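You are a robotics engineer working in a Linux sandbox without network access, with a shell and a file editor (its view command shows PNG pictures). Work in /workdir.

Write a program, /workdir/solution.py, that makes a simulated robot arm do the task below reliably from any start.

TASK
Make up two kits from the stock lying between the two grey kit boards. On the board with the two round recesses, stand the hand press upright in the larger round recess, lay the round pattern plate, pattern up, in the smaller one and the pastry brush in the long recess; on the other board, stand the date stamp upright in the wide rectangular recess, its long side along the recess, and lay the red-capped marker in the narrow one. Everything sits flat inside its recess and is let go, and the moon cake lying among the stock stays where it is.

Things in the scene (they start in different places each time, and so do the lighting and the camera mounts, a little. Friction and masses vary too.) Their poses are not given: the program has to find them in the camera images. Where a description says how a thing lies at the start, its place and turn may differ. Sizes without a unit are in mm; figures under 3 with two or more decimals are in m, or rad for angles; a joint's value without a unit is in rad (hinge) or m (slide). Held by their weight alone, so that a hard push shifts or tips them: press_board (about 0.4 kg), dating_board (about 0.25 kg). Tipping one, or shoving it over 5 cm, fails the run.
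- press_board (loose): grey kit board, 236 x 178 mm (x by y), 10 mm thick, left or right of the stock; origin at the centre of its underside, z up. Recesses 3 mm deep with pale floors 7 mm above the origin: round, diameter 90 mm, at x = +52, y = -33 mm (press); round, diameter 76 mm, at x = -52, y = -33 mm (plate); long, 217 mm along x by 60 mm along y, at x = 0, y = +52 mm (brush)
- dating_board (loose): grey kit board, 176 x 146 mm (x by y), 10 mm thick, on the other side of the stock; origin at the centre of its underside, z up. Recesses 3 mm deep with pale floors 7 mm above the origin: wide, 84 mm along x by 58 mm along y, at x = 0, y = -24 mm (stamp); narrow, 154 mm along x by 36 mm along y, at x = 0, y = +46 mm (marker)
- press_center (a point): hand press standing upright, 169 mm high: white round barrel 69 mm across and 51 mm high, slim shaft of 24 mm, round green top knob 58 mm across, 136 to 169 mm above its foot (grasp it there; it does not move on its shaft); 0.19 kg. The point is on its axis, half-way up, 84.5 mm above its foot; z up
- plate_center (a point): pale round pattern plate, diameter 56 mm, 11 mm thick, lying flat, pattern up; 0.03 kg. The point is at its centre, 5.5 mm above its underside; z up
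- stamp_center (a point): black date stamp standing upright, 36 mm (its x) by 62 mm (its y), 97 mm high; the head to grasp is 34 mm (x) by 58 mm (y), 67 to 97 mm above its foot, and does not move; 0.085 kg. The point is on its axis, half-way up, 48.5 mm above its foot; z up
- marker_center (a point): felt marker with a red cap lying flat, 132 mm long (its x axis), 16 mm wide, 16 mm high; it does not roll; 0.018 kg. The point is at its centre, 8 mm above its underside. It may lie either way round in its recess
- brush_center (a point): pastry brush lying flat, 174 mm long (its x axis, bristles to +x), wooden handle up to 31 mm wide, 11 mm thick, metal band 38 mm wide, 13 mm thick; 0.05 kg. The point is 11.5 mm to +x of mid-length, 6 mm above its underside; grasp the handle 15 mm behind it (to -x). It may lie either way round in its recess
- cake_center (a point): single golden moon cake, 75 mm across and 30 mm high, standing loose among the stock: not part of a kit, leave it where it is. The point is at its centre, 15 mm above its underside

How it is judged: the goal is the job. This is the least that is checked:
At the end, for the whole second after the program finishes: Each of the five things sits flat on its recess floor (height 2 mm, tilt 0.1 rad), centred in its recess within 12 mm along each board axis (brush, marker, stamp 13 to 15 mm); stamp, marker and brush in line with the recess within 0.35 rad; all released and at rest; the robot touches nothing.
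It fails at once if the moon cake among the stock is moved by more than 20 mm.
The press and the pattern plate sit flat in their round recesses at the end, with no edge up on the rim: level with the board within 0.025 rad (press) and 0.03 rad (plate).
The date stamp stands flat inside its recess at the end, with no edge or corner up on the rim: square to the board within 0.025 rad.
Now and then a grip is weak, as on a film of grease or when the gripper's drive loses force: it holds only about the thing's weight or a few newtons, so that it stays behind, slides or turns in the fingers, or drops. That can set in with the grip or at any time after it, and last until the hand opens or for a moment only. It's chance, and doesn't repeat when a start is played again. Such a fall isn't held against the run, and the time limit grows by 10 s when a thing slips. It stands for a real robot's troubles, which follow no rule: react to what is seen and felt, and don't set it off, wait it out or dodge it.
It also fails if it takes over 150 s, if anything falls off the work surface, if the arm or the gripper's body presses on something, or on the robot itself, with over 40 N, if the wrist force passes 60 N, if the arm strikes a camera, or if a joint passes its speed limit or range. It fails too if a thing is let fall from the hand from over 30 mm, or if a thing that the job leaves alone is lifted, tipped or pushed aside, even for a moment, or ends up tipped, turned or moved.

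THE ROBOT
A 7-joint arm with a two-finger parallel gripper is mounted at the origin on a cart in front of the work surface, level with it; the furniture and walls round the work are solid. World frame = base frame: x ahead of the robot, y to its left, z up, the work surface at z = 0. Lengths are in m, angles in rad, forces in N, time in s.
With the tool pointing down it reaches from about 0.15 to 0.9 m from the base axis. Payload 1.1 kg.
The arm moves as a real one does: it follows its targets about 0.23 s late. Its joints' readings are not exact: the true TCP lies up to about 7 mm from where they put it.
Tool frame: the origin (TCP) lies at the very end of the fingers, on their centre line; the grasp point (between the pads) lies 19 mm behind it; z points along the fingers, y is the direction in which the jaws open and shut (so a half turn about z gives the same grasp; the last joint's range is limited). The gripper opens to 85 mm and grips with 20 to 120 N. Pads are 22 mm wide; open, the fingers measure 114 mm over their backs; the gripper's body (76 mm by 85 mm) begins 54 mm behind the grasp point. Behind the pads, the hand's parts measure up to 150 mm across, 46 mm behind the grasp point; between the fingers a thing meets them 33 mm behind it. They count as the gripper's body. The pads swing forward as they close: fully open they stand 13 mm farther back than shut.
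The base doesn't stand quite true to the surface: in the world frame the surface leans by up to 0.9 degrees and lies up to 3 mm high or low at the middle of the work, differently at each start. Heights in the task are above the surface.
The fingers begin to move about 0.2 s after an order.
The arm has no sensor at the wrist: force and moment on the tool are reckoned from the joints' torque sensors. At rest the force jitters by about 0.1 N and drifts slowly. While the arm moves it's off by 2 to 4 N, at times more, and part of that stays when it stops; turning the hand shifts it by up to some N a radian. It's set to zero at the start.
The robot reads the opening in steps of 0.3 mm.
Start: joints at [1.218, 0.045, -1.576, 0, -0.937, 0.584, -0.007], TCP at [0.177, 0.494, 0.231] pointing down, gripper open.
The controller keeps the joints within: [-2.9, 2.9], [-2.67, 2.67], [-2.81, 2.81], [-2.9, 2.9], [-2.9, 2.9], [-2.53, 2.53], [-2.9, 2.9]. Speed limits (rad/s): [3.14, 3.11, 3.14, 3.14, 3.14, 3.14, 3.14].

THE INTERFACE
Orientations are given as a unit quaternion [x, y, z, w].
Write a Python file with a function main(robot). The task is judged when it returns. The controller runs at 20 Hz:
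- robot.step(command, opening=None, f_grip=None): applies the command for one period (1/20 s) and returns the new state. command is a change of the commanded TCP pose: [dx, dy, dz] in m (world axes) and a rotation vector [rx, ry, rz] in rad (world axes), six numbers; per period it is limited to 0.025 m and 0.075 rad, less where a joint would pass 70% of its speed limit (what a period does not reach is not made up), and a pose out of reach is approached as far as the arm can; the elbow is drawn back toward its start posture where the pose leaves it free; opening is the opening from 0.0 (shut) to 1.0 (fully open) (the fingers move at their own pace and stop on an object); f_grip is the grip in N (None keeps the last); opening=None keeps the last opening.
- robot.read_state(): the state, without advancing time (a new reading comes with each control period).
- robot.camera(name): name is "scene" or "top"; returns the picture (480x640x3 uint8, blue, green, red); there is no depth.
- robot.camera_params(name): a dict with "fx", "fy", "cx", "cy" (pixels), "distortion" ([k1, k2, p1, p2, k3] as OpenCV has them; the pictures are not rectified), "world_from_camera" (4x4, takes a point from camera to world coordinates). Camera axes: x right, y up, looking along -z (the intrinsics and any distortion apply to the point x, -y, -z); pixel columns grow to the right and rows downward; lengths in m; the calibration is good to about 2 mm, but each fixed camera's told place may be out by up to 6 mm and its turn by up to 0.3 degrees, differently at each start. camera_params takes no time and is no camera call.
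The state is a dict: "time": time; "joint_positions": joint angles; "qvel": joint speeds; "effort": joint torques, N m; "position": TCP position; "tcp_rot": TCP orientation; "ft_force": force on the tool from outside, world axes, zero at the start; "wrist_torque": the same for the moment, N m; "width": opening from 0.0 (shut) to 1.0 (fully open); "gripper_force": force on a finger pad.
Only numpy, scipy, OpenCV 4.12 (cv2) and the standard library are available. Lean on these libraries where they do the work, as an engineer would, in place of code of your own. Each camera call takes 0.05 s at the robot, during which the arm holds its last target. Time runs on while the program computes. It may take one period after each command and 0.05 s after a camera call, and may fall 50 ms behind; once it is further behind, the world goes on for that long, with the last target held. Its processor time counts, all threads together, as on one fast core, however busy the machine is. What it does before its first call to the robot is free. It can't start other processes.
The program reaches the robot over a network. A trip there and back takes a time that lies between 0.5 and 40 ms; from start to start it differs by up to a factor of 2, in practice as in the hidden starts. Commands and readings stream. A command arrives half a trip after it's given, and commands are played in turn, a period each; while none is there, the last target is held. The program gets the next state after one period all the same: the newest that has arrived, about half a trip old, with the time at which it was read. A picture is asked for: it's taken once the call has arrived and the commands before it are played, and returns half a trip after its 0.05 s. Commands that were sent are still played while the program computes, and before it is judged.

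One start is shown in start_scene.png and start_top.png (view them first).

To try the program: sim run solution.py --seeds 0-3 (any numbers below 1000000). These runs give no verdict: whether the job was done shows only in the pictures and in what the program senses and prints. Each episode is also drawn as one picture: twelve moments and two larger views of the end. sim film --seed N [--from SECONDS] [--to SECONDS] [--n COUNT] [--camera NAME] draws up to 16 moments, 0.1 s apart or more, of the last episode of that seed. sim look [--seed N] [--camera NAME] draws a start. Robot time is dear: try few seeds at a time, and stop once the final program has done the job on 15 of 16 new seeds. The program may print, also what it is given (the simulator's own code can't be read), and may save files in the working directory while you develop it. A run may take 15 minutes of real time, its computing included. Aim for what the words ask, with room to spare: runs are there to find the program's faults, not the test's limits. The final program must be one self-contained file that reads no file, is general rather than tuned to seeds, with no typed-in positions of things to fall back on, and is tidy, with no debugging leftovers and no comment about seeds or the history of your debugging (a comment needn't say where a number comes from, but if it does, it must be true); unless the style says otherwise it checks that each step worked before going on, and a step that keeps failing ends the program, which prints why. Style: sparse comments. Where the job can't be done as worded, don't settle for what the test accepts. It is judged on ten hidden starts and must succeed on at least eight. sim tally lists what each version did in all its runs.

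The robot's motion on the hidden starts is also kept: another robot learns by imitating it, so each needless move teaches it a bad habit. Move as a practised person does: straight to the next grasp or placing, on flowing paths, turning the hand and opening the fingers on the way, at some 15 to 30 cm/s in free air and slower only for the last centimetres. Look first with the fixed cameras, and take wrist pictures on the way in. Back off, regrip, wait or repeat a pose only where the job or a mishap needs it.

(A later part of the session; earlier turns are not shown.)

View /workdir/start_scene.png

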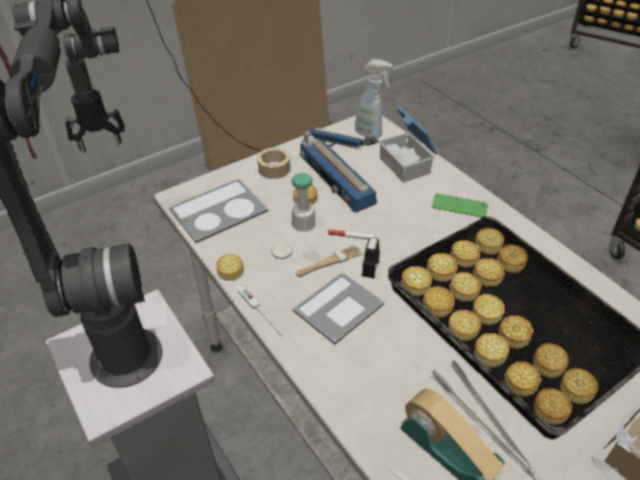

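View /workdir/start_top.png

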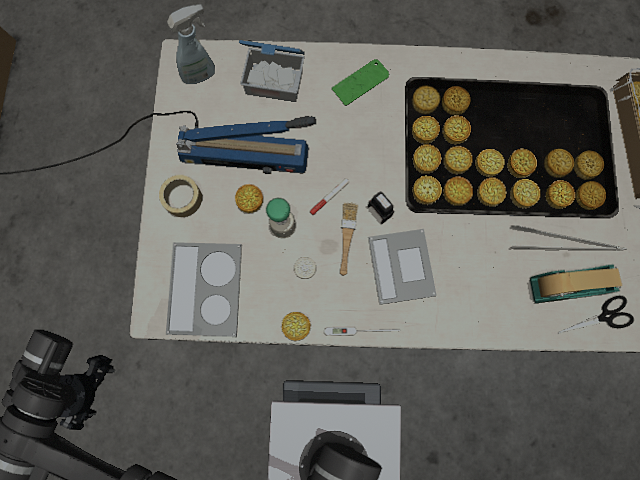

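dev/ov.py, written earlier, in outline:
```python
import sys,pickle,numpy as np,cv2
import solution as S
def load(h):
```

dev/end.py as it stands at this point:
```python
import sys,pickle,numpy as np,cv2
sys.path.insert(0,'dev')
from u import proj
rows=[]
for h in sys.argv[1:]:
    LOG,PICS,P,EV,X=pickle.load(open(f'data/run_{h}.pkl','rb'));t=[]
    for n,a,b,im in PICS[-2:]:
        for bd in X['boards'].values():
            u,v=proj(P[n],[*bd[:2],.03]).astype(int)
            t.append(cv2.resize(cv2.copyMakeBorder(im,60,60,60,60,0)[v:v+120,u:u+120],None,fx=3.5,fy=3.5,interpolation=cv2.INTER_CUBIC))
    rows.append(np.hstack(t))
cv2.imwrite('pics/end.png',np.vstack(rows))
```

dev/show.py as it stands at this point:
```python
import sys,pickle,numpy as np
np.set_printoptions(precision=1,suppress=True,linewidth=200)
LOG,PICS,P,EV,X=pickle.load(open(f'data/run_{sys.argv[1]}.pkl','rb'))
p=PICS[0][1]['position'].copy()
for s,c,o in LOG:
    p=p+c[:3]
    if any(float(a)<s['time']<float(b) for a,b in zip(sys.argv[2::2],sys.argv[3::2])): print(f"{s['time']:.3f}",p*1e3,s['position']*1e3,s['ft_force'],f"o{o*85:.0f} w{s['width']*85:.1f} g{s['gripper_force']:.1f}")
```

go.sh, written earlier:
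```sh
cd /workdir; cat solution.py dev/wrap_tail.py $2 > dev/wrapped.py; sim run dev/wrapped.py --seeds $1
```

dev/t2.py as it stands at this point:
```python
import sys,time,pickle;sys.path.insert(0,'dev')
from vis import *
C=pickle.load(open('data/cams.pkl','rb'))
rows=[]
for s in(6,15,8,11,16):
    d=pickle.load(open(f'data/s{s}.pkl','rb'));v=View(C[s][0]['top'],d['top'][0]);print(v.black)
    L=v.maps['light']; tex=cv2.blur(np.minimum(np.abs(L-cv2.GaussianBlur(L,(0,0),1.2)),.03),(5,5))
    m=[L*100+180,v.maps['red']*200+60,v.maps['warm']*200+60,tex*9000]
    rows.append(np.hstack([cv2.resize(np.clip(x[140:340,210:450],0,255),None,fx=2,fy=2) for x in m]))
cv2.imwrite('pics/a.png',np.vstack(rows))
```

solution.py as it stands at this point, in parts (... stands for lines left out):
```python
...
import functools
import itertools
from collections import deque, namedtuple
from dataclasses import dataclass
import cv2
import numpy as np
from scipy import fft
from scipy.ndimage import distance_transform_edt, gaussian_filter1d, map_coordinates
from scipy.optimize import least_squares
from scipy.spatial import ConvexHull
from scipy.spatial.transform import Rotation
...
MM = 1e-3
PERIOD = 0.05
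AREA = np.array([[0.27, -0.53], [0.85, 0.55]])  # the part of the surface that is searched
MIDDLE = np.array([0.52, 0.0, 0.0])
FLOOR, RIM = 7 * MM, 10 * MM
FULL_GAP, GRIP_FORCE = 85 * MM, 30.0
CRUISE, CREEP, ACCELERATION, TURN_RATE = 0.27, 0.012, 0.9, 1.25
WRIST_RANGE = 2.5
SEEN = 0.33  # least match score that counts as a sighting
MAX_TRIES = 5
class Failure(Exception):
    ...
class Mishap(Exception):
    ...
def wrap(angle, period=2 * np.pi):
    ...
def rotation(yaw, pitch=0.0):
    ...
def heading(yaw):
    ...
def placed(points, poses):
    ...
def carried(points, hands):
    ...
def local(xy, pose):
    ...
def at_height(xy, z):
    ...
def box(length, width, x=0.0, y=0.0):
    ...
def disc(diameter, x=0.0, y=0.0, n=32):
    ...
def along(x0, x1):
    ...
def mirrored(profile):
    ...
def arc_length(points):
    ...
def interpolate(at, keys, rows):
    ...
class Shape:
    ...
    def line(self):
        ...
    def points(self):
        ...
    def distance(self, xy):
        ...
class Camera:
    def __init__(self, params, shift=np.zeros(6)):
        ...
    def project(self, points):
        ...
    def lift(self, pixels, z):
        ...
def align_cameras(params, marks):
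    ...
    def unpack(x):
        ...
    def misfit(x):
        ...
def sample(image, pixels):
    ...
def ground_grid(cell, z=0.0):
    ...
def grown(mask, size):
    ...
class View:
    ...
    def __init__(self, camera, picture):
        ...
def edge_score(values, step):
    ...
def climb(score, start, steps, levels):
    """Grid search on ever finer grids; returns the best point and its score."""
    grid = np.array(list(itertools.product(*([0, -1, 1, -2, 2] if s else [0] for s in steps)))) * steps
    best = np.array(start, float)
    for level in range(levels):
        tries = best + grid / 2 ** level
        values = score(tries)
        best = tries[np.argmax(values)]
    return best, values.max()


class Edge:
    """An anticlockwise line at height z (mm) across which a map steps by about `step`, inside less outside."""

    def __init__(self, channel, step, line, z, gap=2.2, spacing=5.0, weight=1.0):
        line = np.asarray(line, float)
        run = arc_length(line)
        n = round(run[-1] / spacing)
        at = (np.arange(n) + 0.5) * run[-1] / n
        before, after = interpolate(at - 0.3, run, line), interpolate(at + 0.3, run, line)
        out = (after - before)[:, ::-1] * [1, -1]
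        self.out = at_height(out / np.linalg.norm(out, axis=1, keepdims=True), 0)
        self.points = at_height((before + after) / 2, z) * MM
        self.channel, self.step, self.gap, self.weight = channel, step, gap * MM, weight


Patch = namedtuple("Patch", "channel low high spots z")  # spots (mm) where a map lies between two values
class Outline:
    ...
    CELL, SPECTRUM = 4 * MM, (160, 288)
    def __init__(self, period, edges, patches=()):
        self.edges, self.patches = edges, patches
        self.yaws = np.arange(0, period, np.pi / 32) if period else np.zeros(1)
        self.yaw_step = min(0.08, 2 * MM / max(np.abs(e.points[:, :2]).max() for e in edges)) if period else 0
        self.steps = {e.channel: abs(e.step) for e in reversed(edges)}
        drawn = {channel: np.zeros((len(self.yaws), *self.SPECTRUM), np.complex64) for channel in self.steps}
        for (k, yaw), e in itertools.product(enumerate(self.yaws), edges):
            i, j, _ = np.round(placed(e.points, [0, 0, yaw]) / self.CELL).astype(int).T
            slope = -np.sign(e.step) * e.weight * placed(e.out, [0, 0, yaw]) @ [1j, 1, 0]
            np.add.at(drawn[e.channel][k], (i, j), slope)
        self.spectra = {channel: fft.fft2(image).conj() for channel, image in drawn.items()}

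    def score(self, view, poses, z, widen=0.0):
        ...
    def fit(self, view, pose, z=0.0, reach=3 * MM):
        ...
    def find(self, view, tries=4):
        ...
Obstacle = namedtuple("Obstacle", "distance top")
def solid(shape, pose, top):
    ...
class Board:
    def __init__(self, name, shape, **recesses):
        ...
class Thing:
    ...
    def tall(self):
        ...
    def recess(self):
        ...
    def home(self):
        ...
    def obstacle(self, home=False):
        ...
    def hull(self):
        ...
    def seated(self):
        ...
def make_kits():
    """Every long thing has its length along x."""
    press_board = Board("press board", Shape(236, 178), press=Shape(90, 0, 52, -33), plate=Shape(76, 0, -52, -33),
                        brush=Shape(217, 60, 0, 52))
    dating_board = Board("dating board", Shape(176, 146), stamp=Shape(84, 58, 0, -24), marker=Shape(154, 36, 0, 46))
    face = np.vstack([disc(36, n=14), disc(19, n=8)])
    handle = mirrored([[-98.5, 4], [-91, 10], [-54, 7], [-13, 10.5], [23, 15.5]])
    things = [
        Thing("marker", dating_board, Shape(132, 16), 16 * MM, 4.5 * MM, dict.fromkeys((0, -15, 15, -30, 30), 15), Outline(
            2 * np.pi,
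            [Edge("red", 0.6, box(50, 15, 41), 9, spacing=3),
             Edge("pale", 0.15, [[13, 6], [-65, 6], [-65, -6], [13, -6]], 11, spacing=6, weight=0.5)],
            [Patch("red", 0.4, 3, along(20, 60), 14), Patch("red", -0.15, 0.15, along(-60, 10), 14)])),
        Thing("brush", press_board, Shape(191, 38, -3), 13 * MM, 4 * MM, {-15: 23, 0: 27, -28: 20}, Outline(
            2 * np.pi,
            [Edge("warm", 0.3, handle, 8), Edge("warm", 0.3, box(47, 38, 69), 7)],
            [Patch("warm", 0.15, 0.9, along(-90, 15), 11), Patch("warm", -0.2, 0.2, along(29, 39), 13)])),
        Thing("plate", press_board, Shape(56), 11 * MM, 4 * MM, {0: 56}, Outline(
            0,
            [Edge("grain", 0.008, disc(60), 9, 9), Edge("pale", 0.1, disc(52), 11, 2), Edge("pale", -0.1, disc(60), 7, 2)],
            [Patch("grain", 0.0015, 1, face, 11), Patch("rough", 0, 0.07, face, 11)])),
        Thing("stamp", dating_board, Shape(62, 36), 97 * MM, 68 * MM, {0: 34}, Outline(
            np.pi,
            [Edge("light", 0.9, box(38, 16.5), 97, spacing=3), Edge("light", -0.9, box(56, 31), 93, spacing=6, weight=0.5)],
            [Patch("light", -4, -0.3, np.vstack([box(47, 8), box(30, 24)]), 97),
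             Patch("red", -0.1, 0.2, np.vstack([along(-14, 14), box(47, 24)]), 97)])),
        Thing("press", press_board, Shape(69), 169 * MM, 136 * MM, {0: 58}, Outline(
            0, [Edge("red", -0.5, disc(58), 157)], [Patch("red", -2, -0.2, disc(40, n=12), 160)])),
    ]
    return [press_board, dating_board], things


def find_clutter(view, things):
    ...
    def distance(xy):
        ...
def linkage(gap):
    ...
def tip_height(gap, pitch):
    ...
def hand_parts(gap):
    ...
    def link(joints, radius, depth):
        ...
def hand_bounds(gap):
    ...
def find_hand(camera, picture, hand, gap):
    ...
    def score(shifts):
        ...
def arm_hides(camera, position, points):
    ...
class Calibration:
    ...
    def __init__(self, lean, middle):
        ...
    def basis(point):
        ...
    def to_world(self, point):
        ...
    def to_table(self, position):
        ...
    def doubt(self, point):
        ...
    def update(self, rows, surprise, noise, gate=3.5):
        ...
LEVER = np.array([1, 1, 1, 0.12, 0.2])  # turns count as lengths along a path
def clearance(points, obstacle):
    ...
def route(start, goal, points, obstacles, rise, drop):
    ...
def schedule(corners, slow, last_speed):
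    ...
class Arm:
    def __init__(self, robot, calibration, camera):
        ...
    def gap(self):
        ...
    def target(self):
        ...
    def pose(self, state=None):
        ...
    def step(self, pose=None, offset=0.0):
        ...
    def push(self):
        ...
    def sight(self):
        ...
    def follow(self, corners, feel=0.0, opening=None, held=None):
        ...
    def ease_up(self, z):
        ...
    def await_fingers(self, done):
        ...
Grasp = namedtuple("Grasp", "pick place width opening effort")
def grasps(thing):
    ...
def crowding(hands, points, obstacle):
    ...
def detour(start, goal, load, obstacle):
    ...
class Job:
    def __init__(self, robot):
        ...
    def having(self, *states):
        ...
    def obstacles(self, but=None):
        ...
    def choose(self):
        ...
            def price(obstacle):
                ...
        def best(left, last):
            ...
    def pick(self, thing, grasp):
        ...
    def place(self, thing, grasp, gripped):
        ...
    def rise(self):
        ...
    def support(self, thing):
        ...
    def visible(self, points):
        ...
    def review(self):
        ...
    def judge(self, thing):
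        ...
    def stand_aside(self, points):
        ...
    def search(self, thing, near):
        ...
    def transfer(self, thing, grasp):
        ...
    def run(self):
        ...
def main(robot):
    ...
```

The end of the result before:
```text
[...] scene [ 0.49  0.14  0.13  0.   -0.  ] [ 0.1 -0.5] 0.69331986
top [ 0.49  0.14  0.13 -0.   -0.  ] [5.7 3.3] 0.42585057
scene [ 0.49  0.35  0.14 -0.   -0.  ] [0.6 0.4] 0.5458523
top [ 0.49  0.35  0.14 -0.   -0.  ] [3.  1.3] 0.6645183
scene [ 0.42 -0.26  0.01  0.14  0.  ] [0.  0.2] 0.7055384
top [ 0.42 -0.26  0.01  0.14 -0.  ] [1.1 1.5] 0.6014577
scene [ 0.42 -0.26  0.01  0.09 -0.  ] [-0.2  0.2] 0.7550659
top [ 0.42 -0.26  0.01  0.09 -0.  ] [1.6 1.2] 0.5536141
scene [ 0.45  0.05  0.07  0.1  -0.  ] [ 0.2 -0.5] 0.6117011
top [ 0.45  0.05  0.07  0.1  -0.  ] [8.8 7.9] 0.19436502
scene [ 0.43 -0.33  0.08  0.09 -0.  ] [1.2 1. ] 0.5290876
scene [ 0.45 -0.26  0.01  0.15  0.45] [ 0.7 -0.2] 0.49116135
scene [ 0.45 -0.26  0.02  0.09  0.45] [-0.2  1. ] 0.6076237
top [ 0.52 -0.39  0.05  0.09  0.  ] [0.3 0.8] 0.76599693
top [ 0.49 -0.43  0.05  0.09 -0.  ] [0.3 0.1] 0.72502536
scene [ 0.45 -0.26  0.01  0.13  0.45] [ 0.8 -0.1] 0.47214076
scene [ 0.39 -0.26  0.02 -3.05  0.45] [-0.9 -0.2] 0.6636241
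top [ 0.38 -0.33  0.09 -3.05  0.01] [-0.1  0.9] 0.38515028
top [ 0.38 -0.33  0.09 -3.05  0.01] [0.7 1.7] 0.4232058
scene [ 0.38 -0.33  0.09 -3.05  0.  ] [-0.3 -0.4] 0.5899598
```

```bash
cd /workdir; cp data/run_0d0807.pkl data/run_old0.pkl; cat > dev/t7.py <<'E'
from ov import *
from solution import *
LOG,PICS,cams,X,cal=load('old0')
pat=[Patch("red", 0.4, 3, along(20, 60), 14), Patch("red", -0.15, 0.15, along(-60, 10), 14)]
U=lambda w,e:[[12,w],[-e,w],[-e,-w],[12,-w]]
O={'old':make_kits()[1][0].outline,
 'new':Outline(2*np.pi,[Edge("red", 0.6, box(50, 15, 41), 9, spacing=3),Edge("pale", 0.08,U(5.5,64),11,1.8,5,.5),Edge("pale",-0.08,U(9.5,68),6,1.8,5,.5)],pat),
 'new2':Outline(2*np.pi,[Edge("red", 0.6, box(50, 15, 41), 9, spacing=3),Edge("pale", 0.05,U(5,63.5),11,2,5,.7),Edge("pale",-0.05,U(9,67.5),6,2,5,.7)],pat)}
home=X['things']['marker'][1]
for i in(12,18,30,34,38):
    v=View(cams['top'],PICS[i][3]);t=''
    for k,o in O.items():
        p,s=o.fit(v,home+[0,0,np.pi*(i==38)],FLOOR,.009);q,w=o.find(v);t+=f'{k} {local(p,home)*1e3} {wrap(p[2]-home[2],np.pi):.3f} {s:.2f} find {wrap(q[2]-p[2]):.2f} {w:.2f}| '
    print(t)
for s in range(20):
    d=pickle.load(open(f'data/s{s}.pkl','rb'));v=View(Camera(d['top_p']),d['top'][0]);r=[o.find(v) for o in O.values()]
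    fl=lambda p:np.r_[p[:2]+.082*heading(p[2]),p[2]+np.pi]
    print(s,*[f'{local(p,r[0][0])*1e3} {wrap(p[2]-r[0][0][2]):.3f} {w:.2f}/{o.fit(v,fl(p))[1]:.2f} |' for (p,w),o in zip(r,O.values())])
E
python3 dev/t7.py
```

```text
old [-0.38 -4.11] 0.076 0.53 find -0.00 0.53| new [-0.1  -1.12] 0.000 0.61 find 0.01 0.61| new2 [-0.1  -1.12] 0.000 0.70 find -0.00 0.70| 
old [ 1.45 -4.65] 0.045 0.54 find 0.01 0.54| new [ 1.73 -1.67] -0.007 0.61 find -0.00 0.62| new2 [ 1.32 -2.01] -0.015 0.70 find 0.01 0.71| 
old [ 1.08 -4.62] 0.053 0.54 find -0.00 0.54| new [ 1.32 -2.01] -0.007 0.62 find -0.00 0.63| new2 [ 1.32 -2.01] -0.015 0.71 find 0.01 0.71| 
old [ 1.01 -5.37] 0.038 0.54 find -0.00 0.54| new [ 1.32 -2.01] -0.022 0.62 find -0.00 0.63| new2 [ 1.29 -2.38] -0.030 0.71 find 0.01 0.72| 
old [-4.52  0.04] 0.000 0.52 find 3.13 0.50| new [-6.04 -0.19] 0.000 0.62 find -0.00 0.63| new2 [-5.67 -0.23] 0.000 0.71 find -0.00 0.71| 
0 [0. 0.] 0.000 0.62/0.50 | [-0.46 -0.27] 0.008 0.66/0.38 | [-0.46 -0.27] 0.008 0.71/0.33 |
1 [0. 0.] 0.000 0.66/0.35 | [-0.07 -0.9 ] 0.008 0.60/0.28 | [-0.95 -0.1 ] 0.000 0.56/0.25 |
2 [0. 0.] 0.000 0.65/0.48 | [0. 0.] 0.001 0.67/0.35 | [-0.75  0.03] 0.008 0.68/0.31 |
3 [0. 0.] 0.000 0.61/0.45 | [0.05 0.28] -0.008 0.65/0.35 | [-0.67  0.06] -0.008 0.70/0.31 |
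4 [ 0. -0.] 0.000 0.64/0.51 | [-0.53 -0.02] 0.001 0.65/0.37 | [ 0.28 -0.25] 0.001 0.71/0.32 |
5 [0. 0.] 0.000 0.60/0.47 | [-0.37  0.03] 0.001 0.65/0.34 | [-0.4  -0.35] 0.008 0.70/0.30 |
6 [0. 0.] 0.000 0.57/0.42 | [0. 0.] 0.001 0.60/0.31 | [-0.49 -0.21] 0.001 0.64/0.27 |
7 [0. 0.] 0.000 0.68/0.51 | [ 0.03 -1.19] 0.016 0.64/0.37 | [-0.67 -1.44] 0.016 0.66/0.32 |
8 [ 0. -0.] 0.000 0.64/0.54 | [ 0. -0.] -0.001 0.68/0.39 | [-0.35 -0.02] -0.001 0.74/0.35 |
9 [-0.  0.] 0.000 0.63/0.48 | [0.48 0.23] -0.001 0.61/0.35 | [1.31 0.34] -0.001 0.66/0.31 |
10 [0. 0.] 0.000 0.58/0.43 | [-0.  0.] -0.001 0.58/0.32 | [-1.54 -0.4 ] -0.001 0.61/0.27 |
11 [0. 0.] 0.000 0.42/0.27 | [-0.23  0.1 ] -0.000 0.34/0.20 | [-367.72  293.76] 2.658 0.13/0.07 |
12 [0. 0.] 0.000 0.64/0.47 | [-0.24 -0.47] 0.015 0.59/0.36 | [-0.12 -0.83] 0.015 0.60/0.31 |
13 [0. 0.] 0.000 0.59/0.45 | [-0.24 -0.07] 0.000 0.62/0.32 | [-0.96 -0.29] 0.000 0.66/0.28 |
14 [0. 0.] 0.000 0.66/0.39 | [-0.33 -0.77] 0.008 0.63/0.29 | [-1.14 -0.97] 0.008 0.66/0.28 |
15 [-0.  0.] 0.000 0.53/0.43 | [0.51 0.15] -0.000 0.55/0.31 | [0.18 0.33] -0.008 0.60/0.27 |
16 [ 0. -0.] 0.000 0.65/0.49 | [ 0.28 -0.25] 0.001 0.65/0.35 | [-0.78 -0.3 ] 0.008 0.69/0.30 |
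17 [0. 0.] 0.000 0.59/0.45 | [-0.36 -0.1 ] -0.001 0.63/0.32 | [-0.72 -0.2 ] -0.001 0.68/0.29 |
18 [0. 0.] 0.000 0.64/0.45 | [-0.29 -0.44] 0.008 0.66/0.33 | [-0.66 -0.52] 0.008 0.71/0.31 |
19 [ 0. -0.] 0.000 0.64/0.49 | [ 0.51 -0.13] -0.006 0.61/0.34 | [ 0.51 -0.13] 0.001 0.64/0.29 |
```

```bash
cd /workdir; python3 - <<'E'
s=open('solution.py').read()
s=s.replace('''across which a map steps by about `step`, inside less outside."""

    def __init__(self, channel, step, line, z, gap=2.2, spacing=5.0, weight=1.0):''','''across which a map steps by about `step`, inside less outside.

    A `fine` edge is left out of the coarse search.
    """

    def __init__(self, channel, step, line, z, gap=2.2, spacing=5.0, weight=1.0, fine=False):''')
s=s.replace("self.channel, self.step, self.gap, self.weight = channel, step, gap * MM, weight","self.channel, self.step, self.gap, self.weight, self.fine = channel, step, gap * MM, weight, fine")
s=s.replace("itertools.product(enumerate(self.yaws), edges):","itertools.product(enumerate(self.yaws), [e for e in edges if not e.fine]):")
s=s.replace('''             Edge("pale", 0.15, [[13, 6], [-65, 6], [-65, -6], [13, -6]], 11, spacing=6, weight=0.5)],''','''             Edge("pale", 0.1, [[12, 5.5], [-64, 5.5], [-64, -5.5], [12, -5.5]], 11, 1.8, weight=0.5),
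             Edge("pale", -0.1, [[12, 9.5], [-68, 9.5], [-68, -9.5], [12, -9.5]], 6, 1.8, weight=0.4, fine=True)],''')
s=s.replace('''Edge("pale", 0.1, disc(52), 11, 2), Edge("pale", -0.1, disc(60), 7, 2)],''','''Edge("pale", 0.1, disc(52), 11, 2),
             Edge("pale", -0.1, disc(60), 7, 2, fine=True)],''')
open('solution.py','w').write(s)
E
bash dev/go.sh 1-3; for h in 559d4f 4eafb0 a80f52; do echo $h; grep -v -e hand -e follow data/run_$h.txt; done; python3 dev/end.py 559d4f 4eafb0 a80f52
```

View /workdir/pics/end.png

```text
seed 1: ran (45.66 s, 0.5 s of it while the program computed)
  peaks (forces smoothed over 0.04 s; joint_speed as a share of its limit): {'wrist_N': 22.95, 'joint_speed': 0.4}
  printed:
    The brush slipped out of the fingers; looking for it again.
    Stopped: can't find the plate the right way up.
    log 559d4f
seed 2: ran (37.43 s, 0.36 s of it while the program computed)
  peaks (forces smoothed over 0.04 s; joint_speed as a share of its limit): {'wrist_N': 22.54, 'joint_speed': 0.51}
  printed:
    Both kits are made up. Seen off centre, in mm: marker 2.6, brush 5.6, plate 4.4, stamp 5.3, press 2.4.
    log 4eafb0
seed 3: ran (40.62 s, 0.45 s of it while the program computed)
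  peaks (forces smoothed over 0.04 s; joint_speed as a share of its limit): {'wrist_N': 22.96, 'joint_speed': 0.45}
  printed:
    Stopped: can't find the plate the right way up.
    log a80f52
seed 1 drawn, picture: /workdir/pics/film_27_1.png
seed 2 drawn, picture: /workdir/pics/film_27_2.png
seed 3 drawn, picture: /workdir/pics/film_27_3.png
3 run
559d4f
0.00   cal [0.6 0.2] sd [0.35 0.35]  [-0.61  0.3   0.35]
0.00 choose brush [0.45 0.04 0.   1.4  0.  ] [ 0.45 -0.28  0.01  0.18  0.  ]
3.82   cal [-1.4  0.2] sd [0.49 0.54]  [ 2.48 -1.44  1.3 ]
5.33   cal 2.951955407290024 sd [0.5]  [ 1.26 -3.55  4.24]
5.33   cal [-0.1  0. ] sd [0.36 0.39]  [ 1.37 -3.68  4.24]
5.75 pick gap 26.8 f 29 off [ 2.16  2.18  0.08  0.54 -0.72]
7.96 stand_aside [ 0.54 -0.09  0.05  1.38  0.  ]
9.03 stand_aside [ 0.52 -0.17  0.05  1.38  0.  ]
9.03 judge brush astray [ 60.07 300.2 ] 1.221
9.03 choose brush [0.45 0.04 0.   1.4  0.  ] [ 0.45 -0.28  0.01  0.18  0.  ]
11.96   cal [ 0.1 -0.1] sd [0.35 0.37]  [ 1.23 -3.74  4.23]
12.38 pick gap 26.8 f 29 off [ 0.25  0.35  0.1   0.14 -1.12]
14.38   cal [-0.3 -0.6] sd [0.42 0.76]  [ 1.2  -3.88  4.27]
15.55   cal [0.7 0.3] sd [0.35 0.35]  [ 1.2  -3.68  4.21]
15.78 choose press [0.66 0.1  0.13 0.   0.  ] [ 0.51 -0.36  0.14  0.    0.  ]
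18.58   cal [ 1.5 -0.4] sd [0.35 0.36]  [ 0.67 -3.32  4.03]
19.05 pick gap 54.4 f 31 off [ 3.3  -1.01  1.64  0.04 -2.36]
19.05 judge brush done [ 1.34 -1.01] 0.000
22.52   cal 2.6213274669275033 sd [0.7]  [ 0.6  -3.53  4.07]
22.57   cal [0.  0.1] sd [0.35 0.35]  [ 0.58 -3.57  4.07]
22.80 choose marker [ 0.65 -0.03  0.    1.07  0.  ] [ 0.44  0.43  0.01 -0.03  0.  ]
25.45   cal [-0.5  0.4] sd [0.35 0.35]  [ 0.98 -3.52  4.17]
25.87 pick gap 14.6 f 32 off [ 0.09 -0.03  0.55 -0.15 -1.2 ]
25.87 judge press done [ 5.53 -1.03] -0.184
29.48   cal 0.6670921079408622 sd [0.7]  [ 1.03 -3.41  4.06]
29.53   cal [ 0.  -0.7] sd [0.35 0.35]  [ 0.77 -3.84  4.05]
29.76 choose stamp [ 0.57  0.23  0.07 -0.8   0.  ] [ 0.44  0.36  0.07 -0.03  0.  ]
31.81   cal [-1.2 -1. ] sd [0.35 0.36] REJ [ 0.77 -3.84  4.05]
32.23 pick gap 33.5 f 31 off [ 0.71  0.29  0.85  0.11 -1.34]
32.23 judge marker done [ 2.76 -4.03] 0.000
34.54   cal -0.0735271523799319 sd [0.7]  [ 0.77 -3.84  4.06]
34.59   cal [ 0.4 -4.5] sd [0.35 0.35] REJ [ 0.77 -3.84  4.06]
34.82 choose plate [ 0.5   0.19 -0.   -0.63  0.  ] [ 0.4  -0.38  0.01 -0.63  0.  ]
36.72   cal [ 0.  -1.1] sd [0.35 0.36]  [ 0.42 -4.4   4.04]
37.18 pick gap 54.7 f 30 off [ 0.99  1.26  0.92 -0.29 -0.95]
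40.83   cal 0.48394832549810385 sd [0.7]  [ 0.43 -4.39  4.04]
40.88   cal [ 0.3 -1.1] sd [0.35 0.35]  [ 0.19 -4.67  4.06]
40.88 judge stamp done [-1.69 -5.31] 0.018
42.27 stand_aside [ 0.38 -0.46  0.04 -0.63  0.  ]
43.08 stand_aside [ 0.34 -0.49  0.04 -0.63  0.  ]
44.04 stand_aside [ 0.33 -0.56  0.04 -0.63  0.  ]
44.16 stand_aside [ 0.33 -0.56  0.04 -0.63  0.  ]
4eafb0
0.00   cal [1.4 0.2] sd [0.35 0.35]  [-1.56  0.56  0.51]
0.00 choose marker [ 0.49 -0.08  0.    0.05  0.  ] [ 0.41 -0.26  0.01 -0.17  0.  ]
4.88   cal [-1.2 -1. ] sd [0.35 0.57]  [-0.37 -2.6  -0.23]
6.30   cal 2.986914307897846 sd [0.5]  [-1.56 -4.64  2.57]
6.30   cal [0.1 0.7] sd [0.36 0.36]  [-0.85 -3.21  2.55]
6.72 pick gap 14.6 f 32 off [ 0.37  0.74 -0.21  0.37 -0.75]
9.23   cal -1.0220862385457545 sd [0.7]  [-0.85 -3.24  2.85]
9.28   cal [-0.8 -0.3] sd [0.35 0.35]  [-0.98 -3.21  2.85]
9.51 choose brush [0.62 0.09 0.   1.24 0.  ] [ 0.43  0.45  0.01 -0.17  0.  ]
12.16   cal [-0.5  0. ] sd [0.35 0.35]  [-0.58 -3.49  2.86]
12.57 pick gap 26.2 f 29 off [-0.12  0.44  0.93 -0.11 -1.02]
12.57 judge marker done [ 0.45 -2.59] 0.007
15.09   cal [-0.4 -2.6] sd [0.36 0.45] REJ [-0.58 -3.49  2.86]
16.11   cal -0.772405192911484 sd [0.7]  [-0.59 -3.49  2.83]
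16.16   cal [-1.  -3.5] sd [0.35 0.35] REJ [-0.59 -3.49  2.83]
16.38 choose plate [ 0.61  0.23 -0.    0.63  0.  ] [0.38 0.37 0.01 0.63 0.  ]
18.53   cal [-0.1 -0.3] sd [0.35 0.36]  [-0.66 -3.74  2.8 ]
18.95 pick gap 54.4 f 32 off [ 0.7   0.71  1.02  0.08 -1.74]
18.95 judge brush done [ 4.38 -3.45] 0.005
20.77   cal [ 0.  -0.9] sd [0.35 0.56]  [-0.84 -4.07  2.8 ]
21.62   cal -0.7331031065070234 sd [0.7]  [-0.89 -4.16  2.86]
21.68   cal [-0.1 -0.4] sd [0.35 0.35]  [-1.   -4.41  2.86]
21.89 choose press [0.46 0.05 0.13 0.63 0.  ] [0.48 0.35 0.14 0.63 0.  ]
24.34   cal [ 1.4 -0.1] sd [0.35 0.37]  [-0.95 -4.4   2.82]
24.80 pick gap 55.0 f 29 off [ 1.24 -0.92  1.22  0.38 -1.26]
24.80 judge plate done [ 2.84 -3.32] 0.167
27.71   cal 0.6901587043980362 sd [0.7]  [-1.  -4.5  2.9]
27.76   cal [ 0.  -0.6] sd [0.35 0.35]  [-0.98 -4.48  2.86]
27.98 choose stamp [0.48 0.2  0.07 0.89 0.  ] [ 0.43 -0.33  0.07 -0.17  0.  ]
29.88   cal [-0.2 -0.3] sd [0.35 0.36]  [-1.   -4.57  2.86]
30.28 pick gap 33.5 f 31 off [ 0.5   0.37  0.77  0.05 -1.56]
33.73   cal 0.8593176018664023 sd [0.7]  [-0.96 -4.48  2.78]
33.78   cal [ 1. -3.] sd [0.35 0.35] REJ [-0.96 -4.48  2.78]
33.78 judge press done [1.17 2.1 ] 0.167
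35.20 stand_aside [ 0.38 -0.39  0.13 -0.17  0.  ]
35.95 stand_aside [ 0.35 -0.42  0.13 -0.17  0.  ]
35.95 judge stamp done [ 4.16 -3.32] -0.023
a80f52
0.00   cal [0.9 2.2] sd [0.35 0.35]  [-0.28  1.53  2.51]
0.00 choose brush [0.45 0.1  0.   2.   0.  ] [ 0.53 -0.17  0.01  0.03  0.  ]
3.68   cal [-1.1 -0.7] sd [0.43 0.48]  [ 1.37 -1.49  2.02]
5.45   cal -1.7421846056578325 sd [0.5]  [ 2.14 -0.17  0.28]
5.45   cal [0.1 0.7] sd [0.35 0.36]  [2.65 1.45 0.42]
5.86 pick gap 27.5 f 29 off [-1.24 -2.98 -0.3   0.07 -1.2 ]
8.32   cal [0.8 0. ] sd [0.38 0.57]  [2.24 1.89 0.28]
9.18   cal 1.34156030284603 sd [0.7]  [2.02 1.51 0.66]
9.23   cal [0.3 0.3] sd [0.35 0.35]  [2.02 1.89 0.65]
9.46 choose plate [ 0.52 -0.06 -0.   -0.63  0.  ] [ 0.46 -0.26  0.01 -0.63  0.  ]
11.06   cal [-0.2 -1.3] sd [0.35 0.36]  [1.63 0.75 0.52]
11.47 pick gap 54.4 f 30 off [ 1.01  1.17  1.   -0.15 -1.44]
13.94   cal -1.3908183890829562 sd [0.7]  [1.67 0.82 0.64]
13.99   cal [-0.3 -3.6] sd [0.35 0.35] REJ [1.67 0.82 0.64]
14.22 choose press [ 0.64  0.01  0.13 -0.63  0.  ] [ 0.57 -0.26  0.14 -0.63  0.  ]
16.67   cal [ 0.7 -6.3] sd [0.35 0.36] REJ [1.67 0.82 0.64]
17.13 pick gap 54.4 f 30 off [ 0.87  0.03  1.    0.17 -2.46]
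17.13 judge brush done [ 1.02 -3.04] -0.041
19.90   cal -0.8475981311636127 sd [0.7]  [1.69 0.85 0.68]
19.95   cal [ 0.1 -4.8] sd [0.35 0.35] REJ [1.69 0.85 0.68]
20.18 choose marker [ 0.65 -0.08  0.   -0.29  0.  ] [ 0.42  0.38  0.01 -0.13  0.  ]
22.32   cal [0.2 0. ] sd [0.35 0.35]  [1.62 0.92 0.66]
22.73 pick gap 14.6 f 32 off [ 0.83 -0.33  0.91  0.03 -2.12]
22.73 judge press done [-0.29  2.64] -0.034
26.60   cal -1.97209690759885 sd [0.7]  [1.38 0.58 1.07]
26.65   cal [ 0.3 -0.7] sd [0.35 0.35]  [1.   0.2  1.05]
26.88 choose stamp [ 0.63  0.16  0.07 -0.91  0.  ] [ 0.41  0.31  0.07 -0.13  0.  ]
29.18   cal [-1.  -1.8] sd [0.35 0.36] REJ [1.   0.2  1.05]
29.58 pick gap 33.5 f 33 off [ 0.85  0.29  0.98  0.01 -1.37]
29.58 judge marker astray [ 2.95 -7.93] 0.007
32.20   cal -1.0919903728639073 sd [0.7]  [0.93 0.06 1.18]
32.25   cal [ 0.  -5.6] sd [0.35 0.35] REJ [0.93 0.06 1.18]
32.48 choose marker [ 0.46  0.37  0.02 -0.12  0.45] [ 0.45  0.38  0.02 -0.13  0.45]
35.33   cal [-0.4  2.1] sd [0.35 0.36] REJ [0.93 0.06 1.18]
35.74 pick gap 14.3 f 31 off [-0.58 -0.17  0.97 -1.09  0.38]
37.46   cal [0.4 0.9] sd [0.35 0.35]  [1.01 0.5  1.2 ]
38.94 stand_aside [ 0.45  0.47  0.05 -0.13  0.  ]
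38.94 judge marker astray [-0.13 -7.58] -0.029
```

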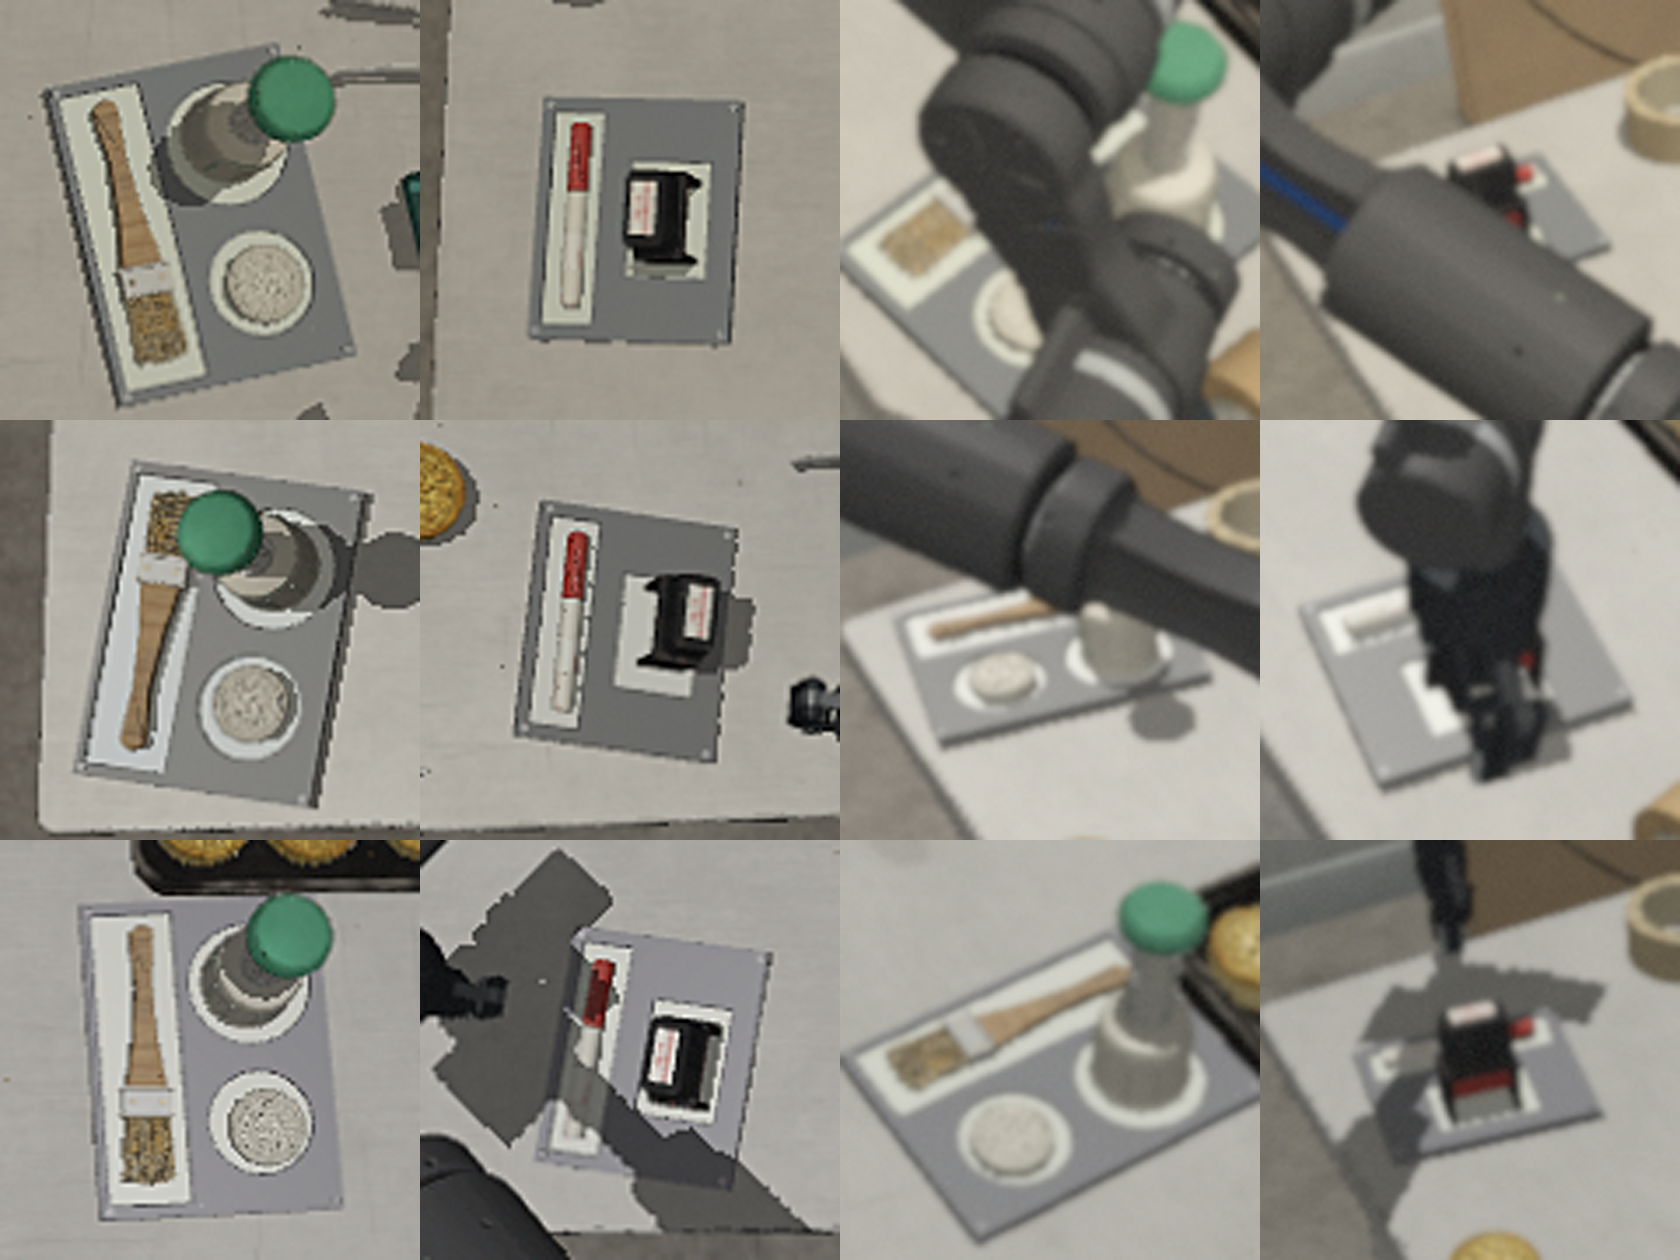

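```bash
cd /workdir; cat > dev/ov3.py <<'E'
from ov import *
T=[]
for h,ts in(('a80f52',(13.99,16.67,19.95,32.25,26.65)),('4eafb0',(15.09,16.16,33.78)),('559d4f',(34.59,40.88,29.53,25.45))):
  LOG,PICS,cams,X,cal=load(h)
  for tt in ts:
    n,a,b,im=min((p for p in PICS if p[0]=='scene'),key=lambda p:abs(p[1]['time']-tt))
    p=cal.to_table(b['position']);R=cal.lean.T@S.Rotation.from_quat(b['tcp_rot']).as_matrix()
    hand=np.r_[p,np.arctan2(R[1,0],R[0,0]),-np.arcsin(R[2,0])];sh,sc=S.find_hand(cams[n],im,hand,b['width']*.085);R=R*[1,-1,-1]
    c=p+[0,0,.04]
    t=tile(im,cams[n],c,[],7,34);u,v=cams[n].project(np.array(c)).astype(int)
    m=np.zeros(t.shape[:2],np.uint8)
    for part in S.hand_parts(b['width']*.085): cv2.fillConvexPoly(m,cv2.convexHull(np.int32((cams[n].project(p+part@R.T)-[u-34,v-34]+.5)*7)),255)
    cv2.drawContours(t,cv2.findContours(m,cv2.RETR_LIST,cv2.CHAIN_APPROX_NONE)[0],-1,(0,255,255))
    cv2.putText(t,f'{sh} {sc:.2f}',(5,465),0,.6,(0,0,255),2);T.append(t)
cv2.imwrite('pics/a.png',np.vstack([np.hstack(T[i:i+4]) for i in range(0,len(T),4)]))
pl=S.make_kits()[1][2].outline
for h in('a80f52','4eafb0','559d4f','old0'):
  LOG,PICS,cams,X,cal=load(h);v=S.View(cams['top'],PICS[-2][3]);home=X['things']['plate'][1]
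  p,s=pl.fit(v,home,.007,.009);print(h,S.local(p,home)*1e3,s,pl.score(v,p[None],.007))
  for pa in pl.patches: print(np.round(S.sample(v.maps[pa.channel],v.camera.project(S.placed(S.at_height(pa.spots*1e-3,.018),p)))*1000).astype(int))
E
python3 dev/ov3.py; python3 dev/show.py 559d4f 5.6 7.2
```

View /workdir/pics/a.png

```text
a80f52 [-4.59 -2.47] 0.25552663654088975 [0.29]
[12 12 12 12 12 12 12 12 12 12 12 12 12 12 12 12 12 12 12 12 12 12 12 12]
[144  72  28  55  66  63   9  50  82  37  37  11  15  19 144  53  70  15  45  12  26  45  34  53]
4eafb0 [ 2.84 -3.32] 0.36842682659626 [0.4]
[12 12 12 12 12 12 12 12 11 12 12 12 12 12 12 12 12 12 12 12 12 12 12 12]
[ 12   3  47  43  40  17  21  19  45 119 129  67  90  50  12  43  60  43  35  29  57  15  31  43]
559d4f [-1.84  0.34] 0.39681940972805024 [0.42]
[12 11 12 12 12 12 12 12 12 12 12 12 12 12 12 12 12 12 12 12 12 12 12 12]
[13 40 90 21 78 51 53 48 26 35  2 36 24 23 13 37 20 33 25 40 42 25 39 37]
old0 [ 2.52 -6.76] 0.36671104828516643 [0.39]
[12 11 11 12 12 11 12 12 12 12 12 12 12 12 12 12 12 12 12 12 12 12 12 12]
[39 17 16 12 27 14 37 20 32 69 45 90 83 29 39 18 34 38 27 26 13 19 59 18]
5.650 [450.5  42.2   8. ] [450.4  42.    7.8] [0.5 0.8 0.3] o0 w28.5 g3.5
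5.700 [450.5  42.2   8. ] [450.6  42.    8.2] [-0.1  0.6 -0.6] o0 w26.8 g29.4
5.750 [450.5  42.2   8. ] [450.7  42.1   8.3] [ 0.3  0.6 -0.7] o0 w26.8 g29.4
5.858 [450.5  42.1  10.1] [450.8  42.1   8.4] [0.2 0.5 2.4] o0 w26.8 g25.1
5.908 [450.5  42.   14.4] [451.   42.1   8.7] [-0.2  1.8  1.8] o0 w26.8 g22.8
5.958 [450.6  41.7  20.8] [451.   42.1   9. ] [-0.3  1.5  0.5] o0 w27.2 g12.9
6.008 [450.6  40.3  28.4] [450.6  42.1   9.9] [-0.1  1.2 -0.2] o0 w27.2 g7.3
6.058 [450.7  37.1  34.2] [450.2  42.   11.9] [ 1.8  1.5 -0.2] o0 w26.5 g3.6
6.108 [450.9  31.4  37.9] [450.1  41.6  15.5] [ 1.1  1.6 -2.1] o0 w21.2 g0.0
6.158 [451.1  22.1  40.5] [450.1  40.8  20.2] [-0.1  1.8 -1.8] o0 w13.3 g0.0
6.208 [451.1  22.1  40.5] [450.5  39.   25.4] [ 0.   2.2 -0.6] o49 w5.3 g0.0
6.258 [451.1  22.1  40.5] [451.2  35.7  30.3] [ 0.2  2.5 -0.7] o49 w0.3 g0.0
6.308 [451.1  22.1  40.5] [451.9  31.8  34.3] [ 0.5  1.3 -0.6] o49 w0.0 g0.0
6.358 [451.1  22.1  40.5] [452.2  28.4  37.1] [ 0.6  1.3 -0.4] o49 w0.0 g0.0
6.408 [451.1  22.1  40.5] [452.2  26.   38.8] [0.6 1.6 0.1] o49 w3.6 g0.0
6.458 [451.1  22.1  40.5] [451.9  24.4  39.6] [ 1.2  1.8 -0.7] o49 w10.9 g0.0
6.508 [451.1  22.1  40.5] [451.5  23.5  40. ] [ 2.1  1.2 -0.5] o49 w18.2 g0.0
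6.558 [451.1  22.1  40.5] [451.2  23.   40.2] [ 2.2  2.3 -0.7] o49 w25.5 g0.0
6.608 [451.1  22.1  40.5] [451.1  22.7  40.3] [ 2.2  2.  -0.7] o49 w33.1 g0.0
6.658 [451.1  22.1  40.5] [451.   22.6  40.4] [ 2.2  2.3 -0.4] o49 w40.4 g0.0
6.708 [451.1  22.1  40.5] [451.   22.5  40.5] [ 1.8  2.3 -0.2] o49 w47.7 g0.0
6.758 [452.3  20.7  40.8] [451.   22.5  40.6] [ 1.9  2.  -0.4] o49 w49.1 g0.0
6.808 [454.8  17.7  41.6] [451.1  22.4  40.7] [ 2.2  2.4 -0.3] o49 w49.1 g0.0
6.858 [458.7  13.   42.6] [451.2  22.2  40.8] [ 2.   2.7 -0.6] o49 w49.1 g0.0
6.908 [464.1   6.4  43.7] [451.9  21.5  41.4] [ 1.   2.3 -1.2] o49 w49.1 g0.0
6.958 [471.1  -2.1  44.6] [453.5  19.9  42.8] [1.2 2.4 0.1] o49 w49.1 g0.0
7.008 [479.4 -12.2  45.7] [456.   17.3  44.2] [0.2 1.8 0. ] o49 w49.1 g0.0
7.058 [488.  -22.6  46.7] [459.3  13.1  45.4] [ 0.4  1.3 -0.2] o49 w49.1 g0.0
7.108 [496.6 -33.1  47.8] [463.6   7.4  46.1] [-1.   2.7 -0.1] o49 w49.1 g0.0
7.158 [505.2 -43.5  48.8] [469.8   0.3  46.8] [-0.7  2.5 -1. ] o49 w49.1 g0.0
```

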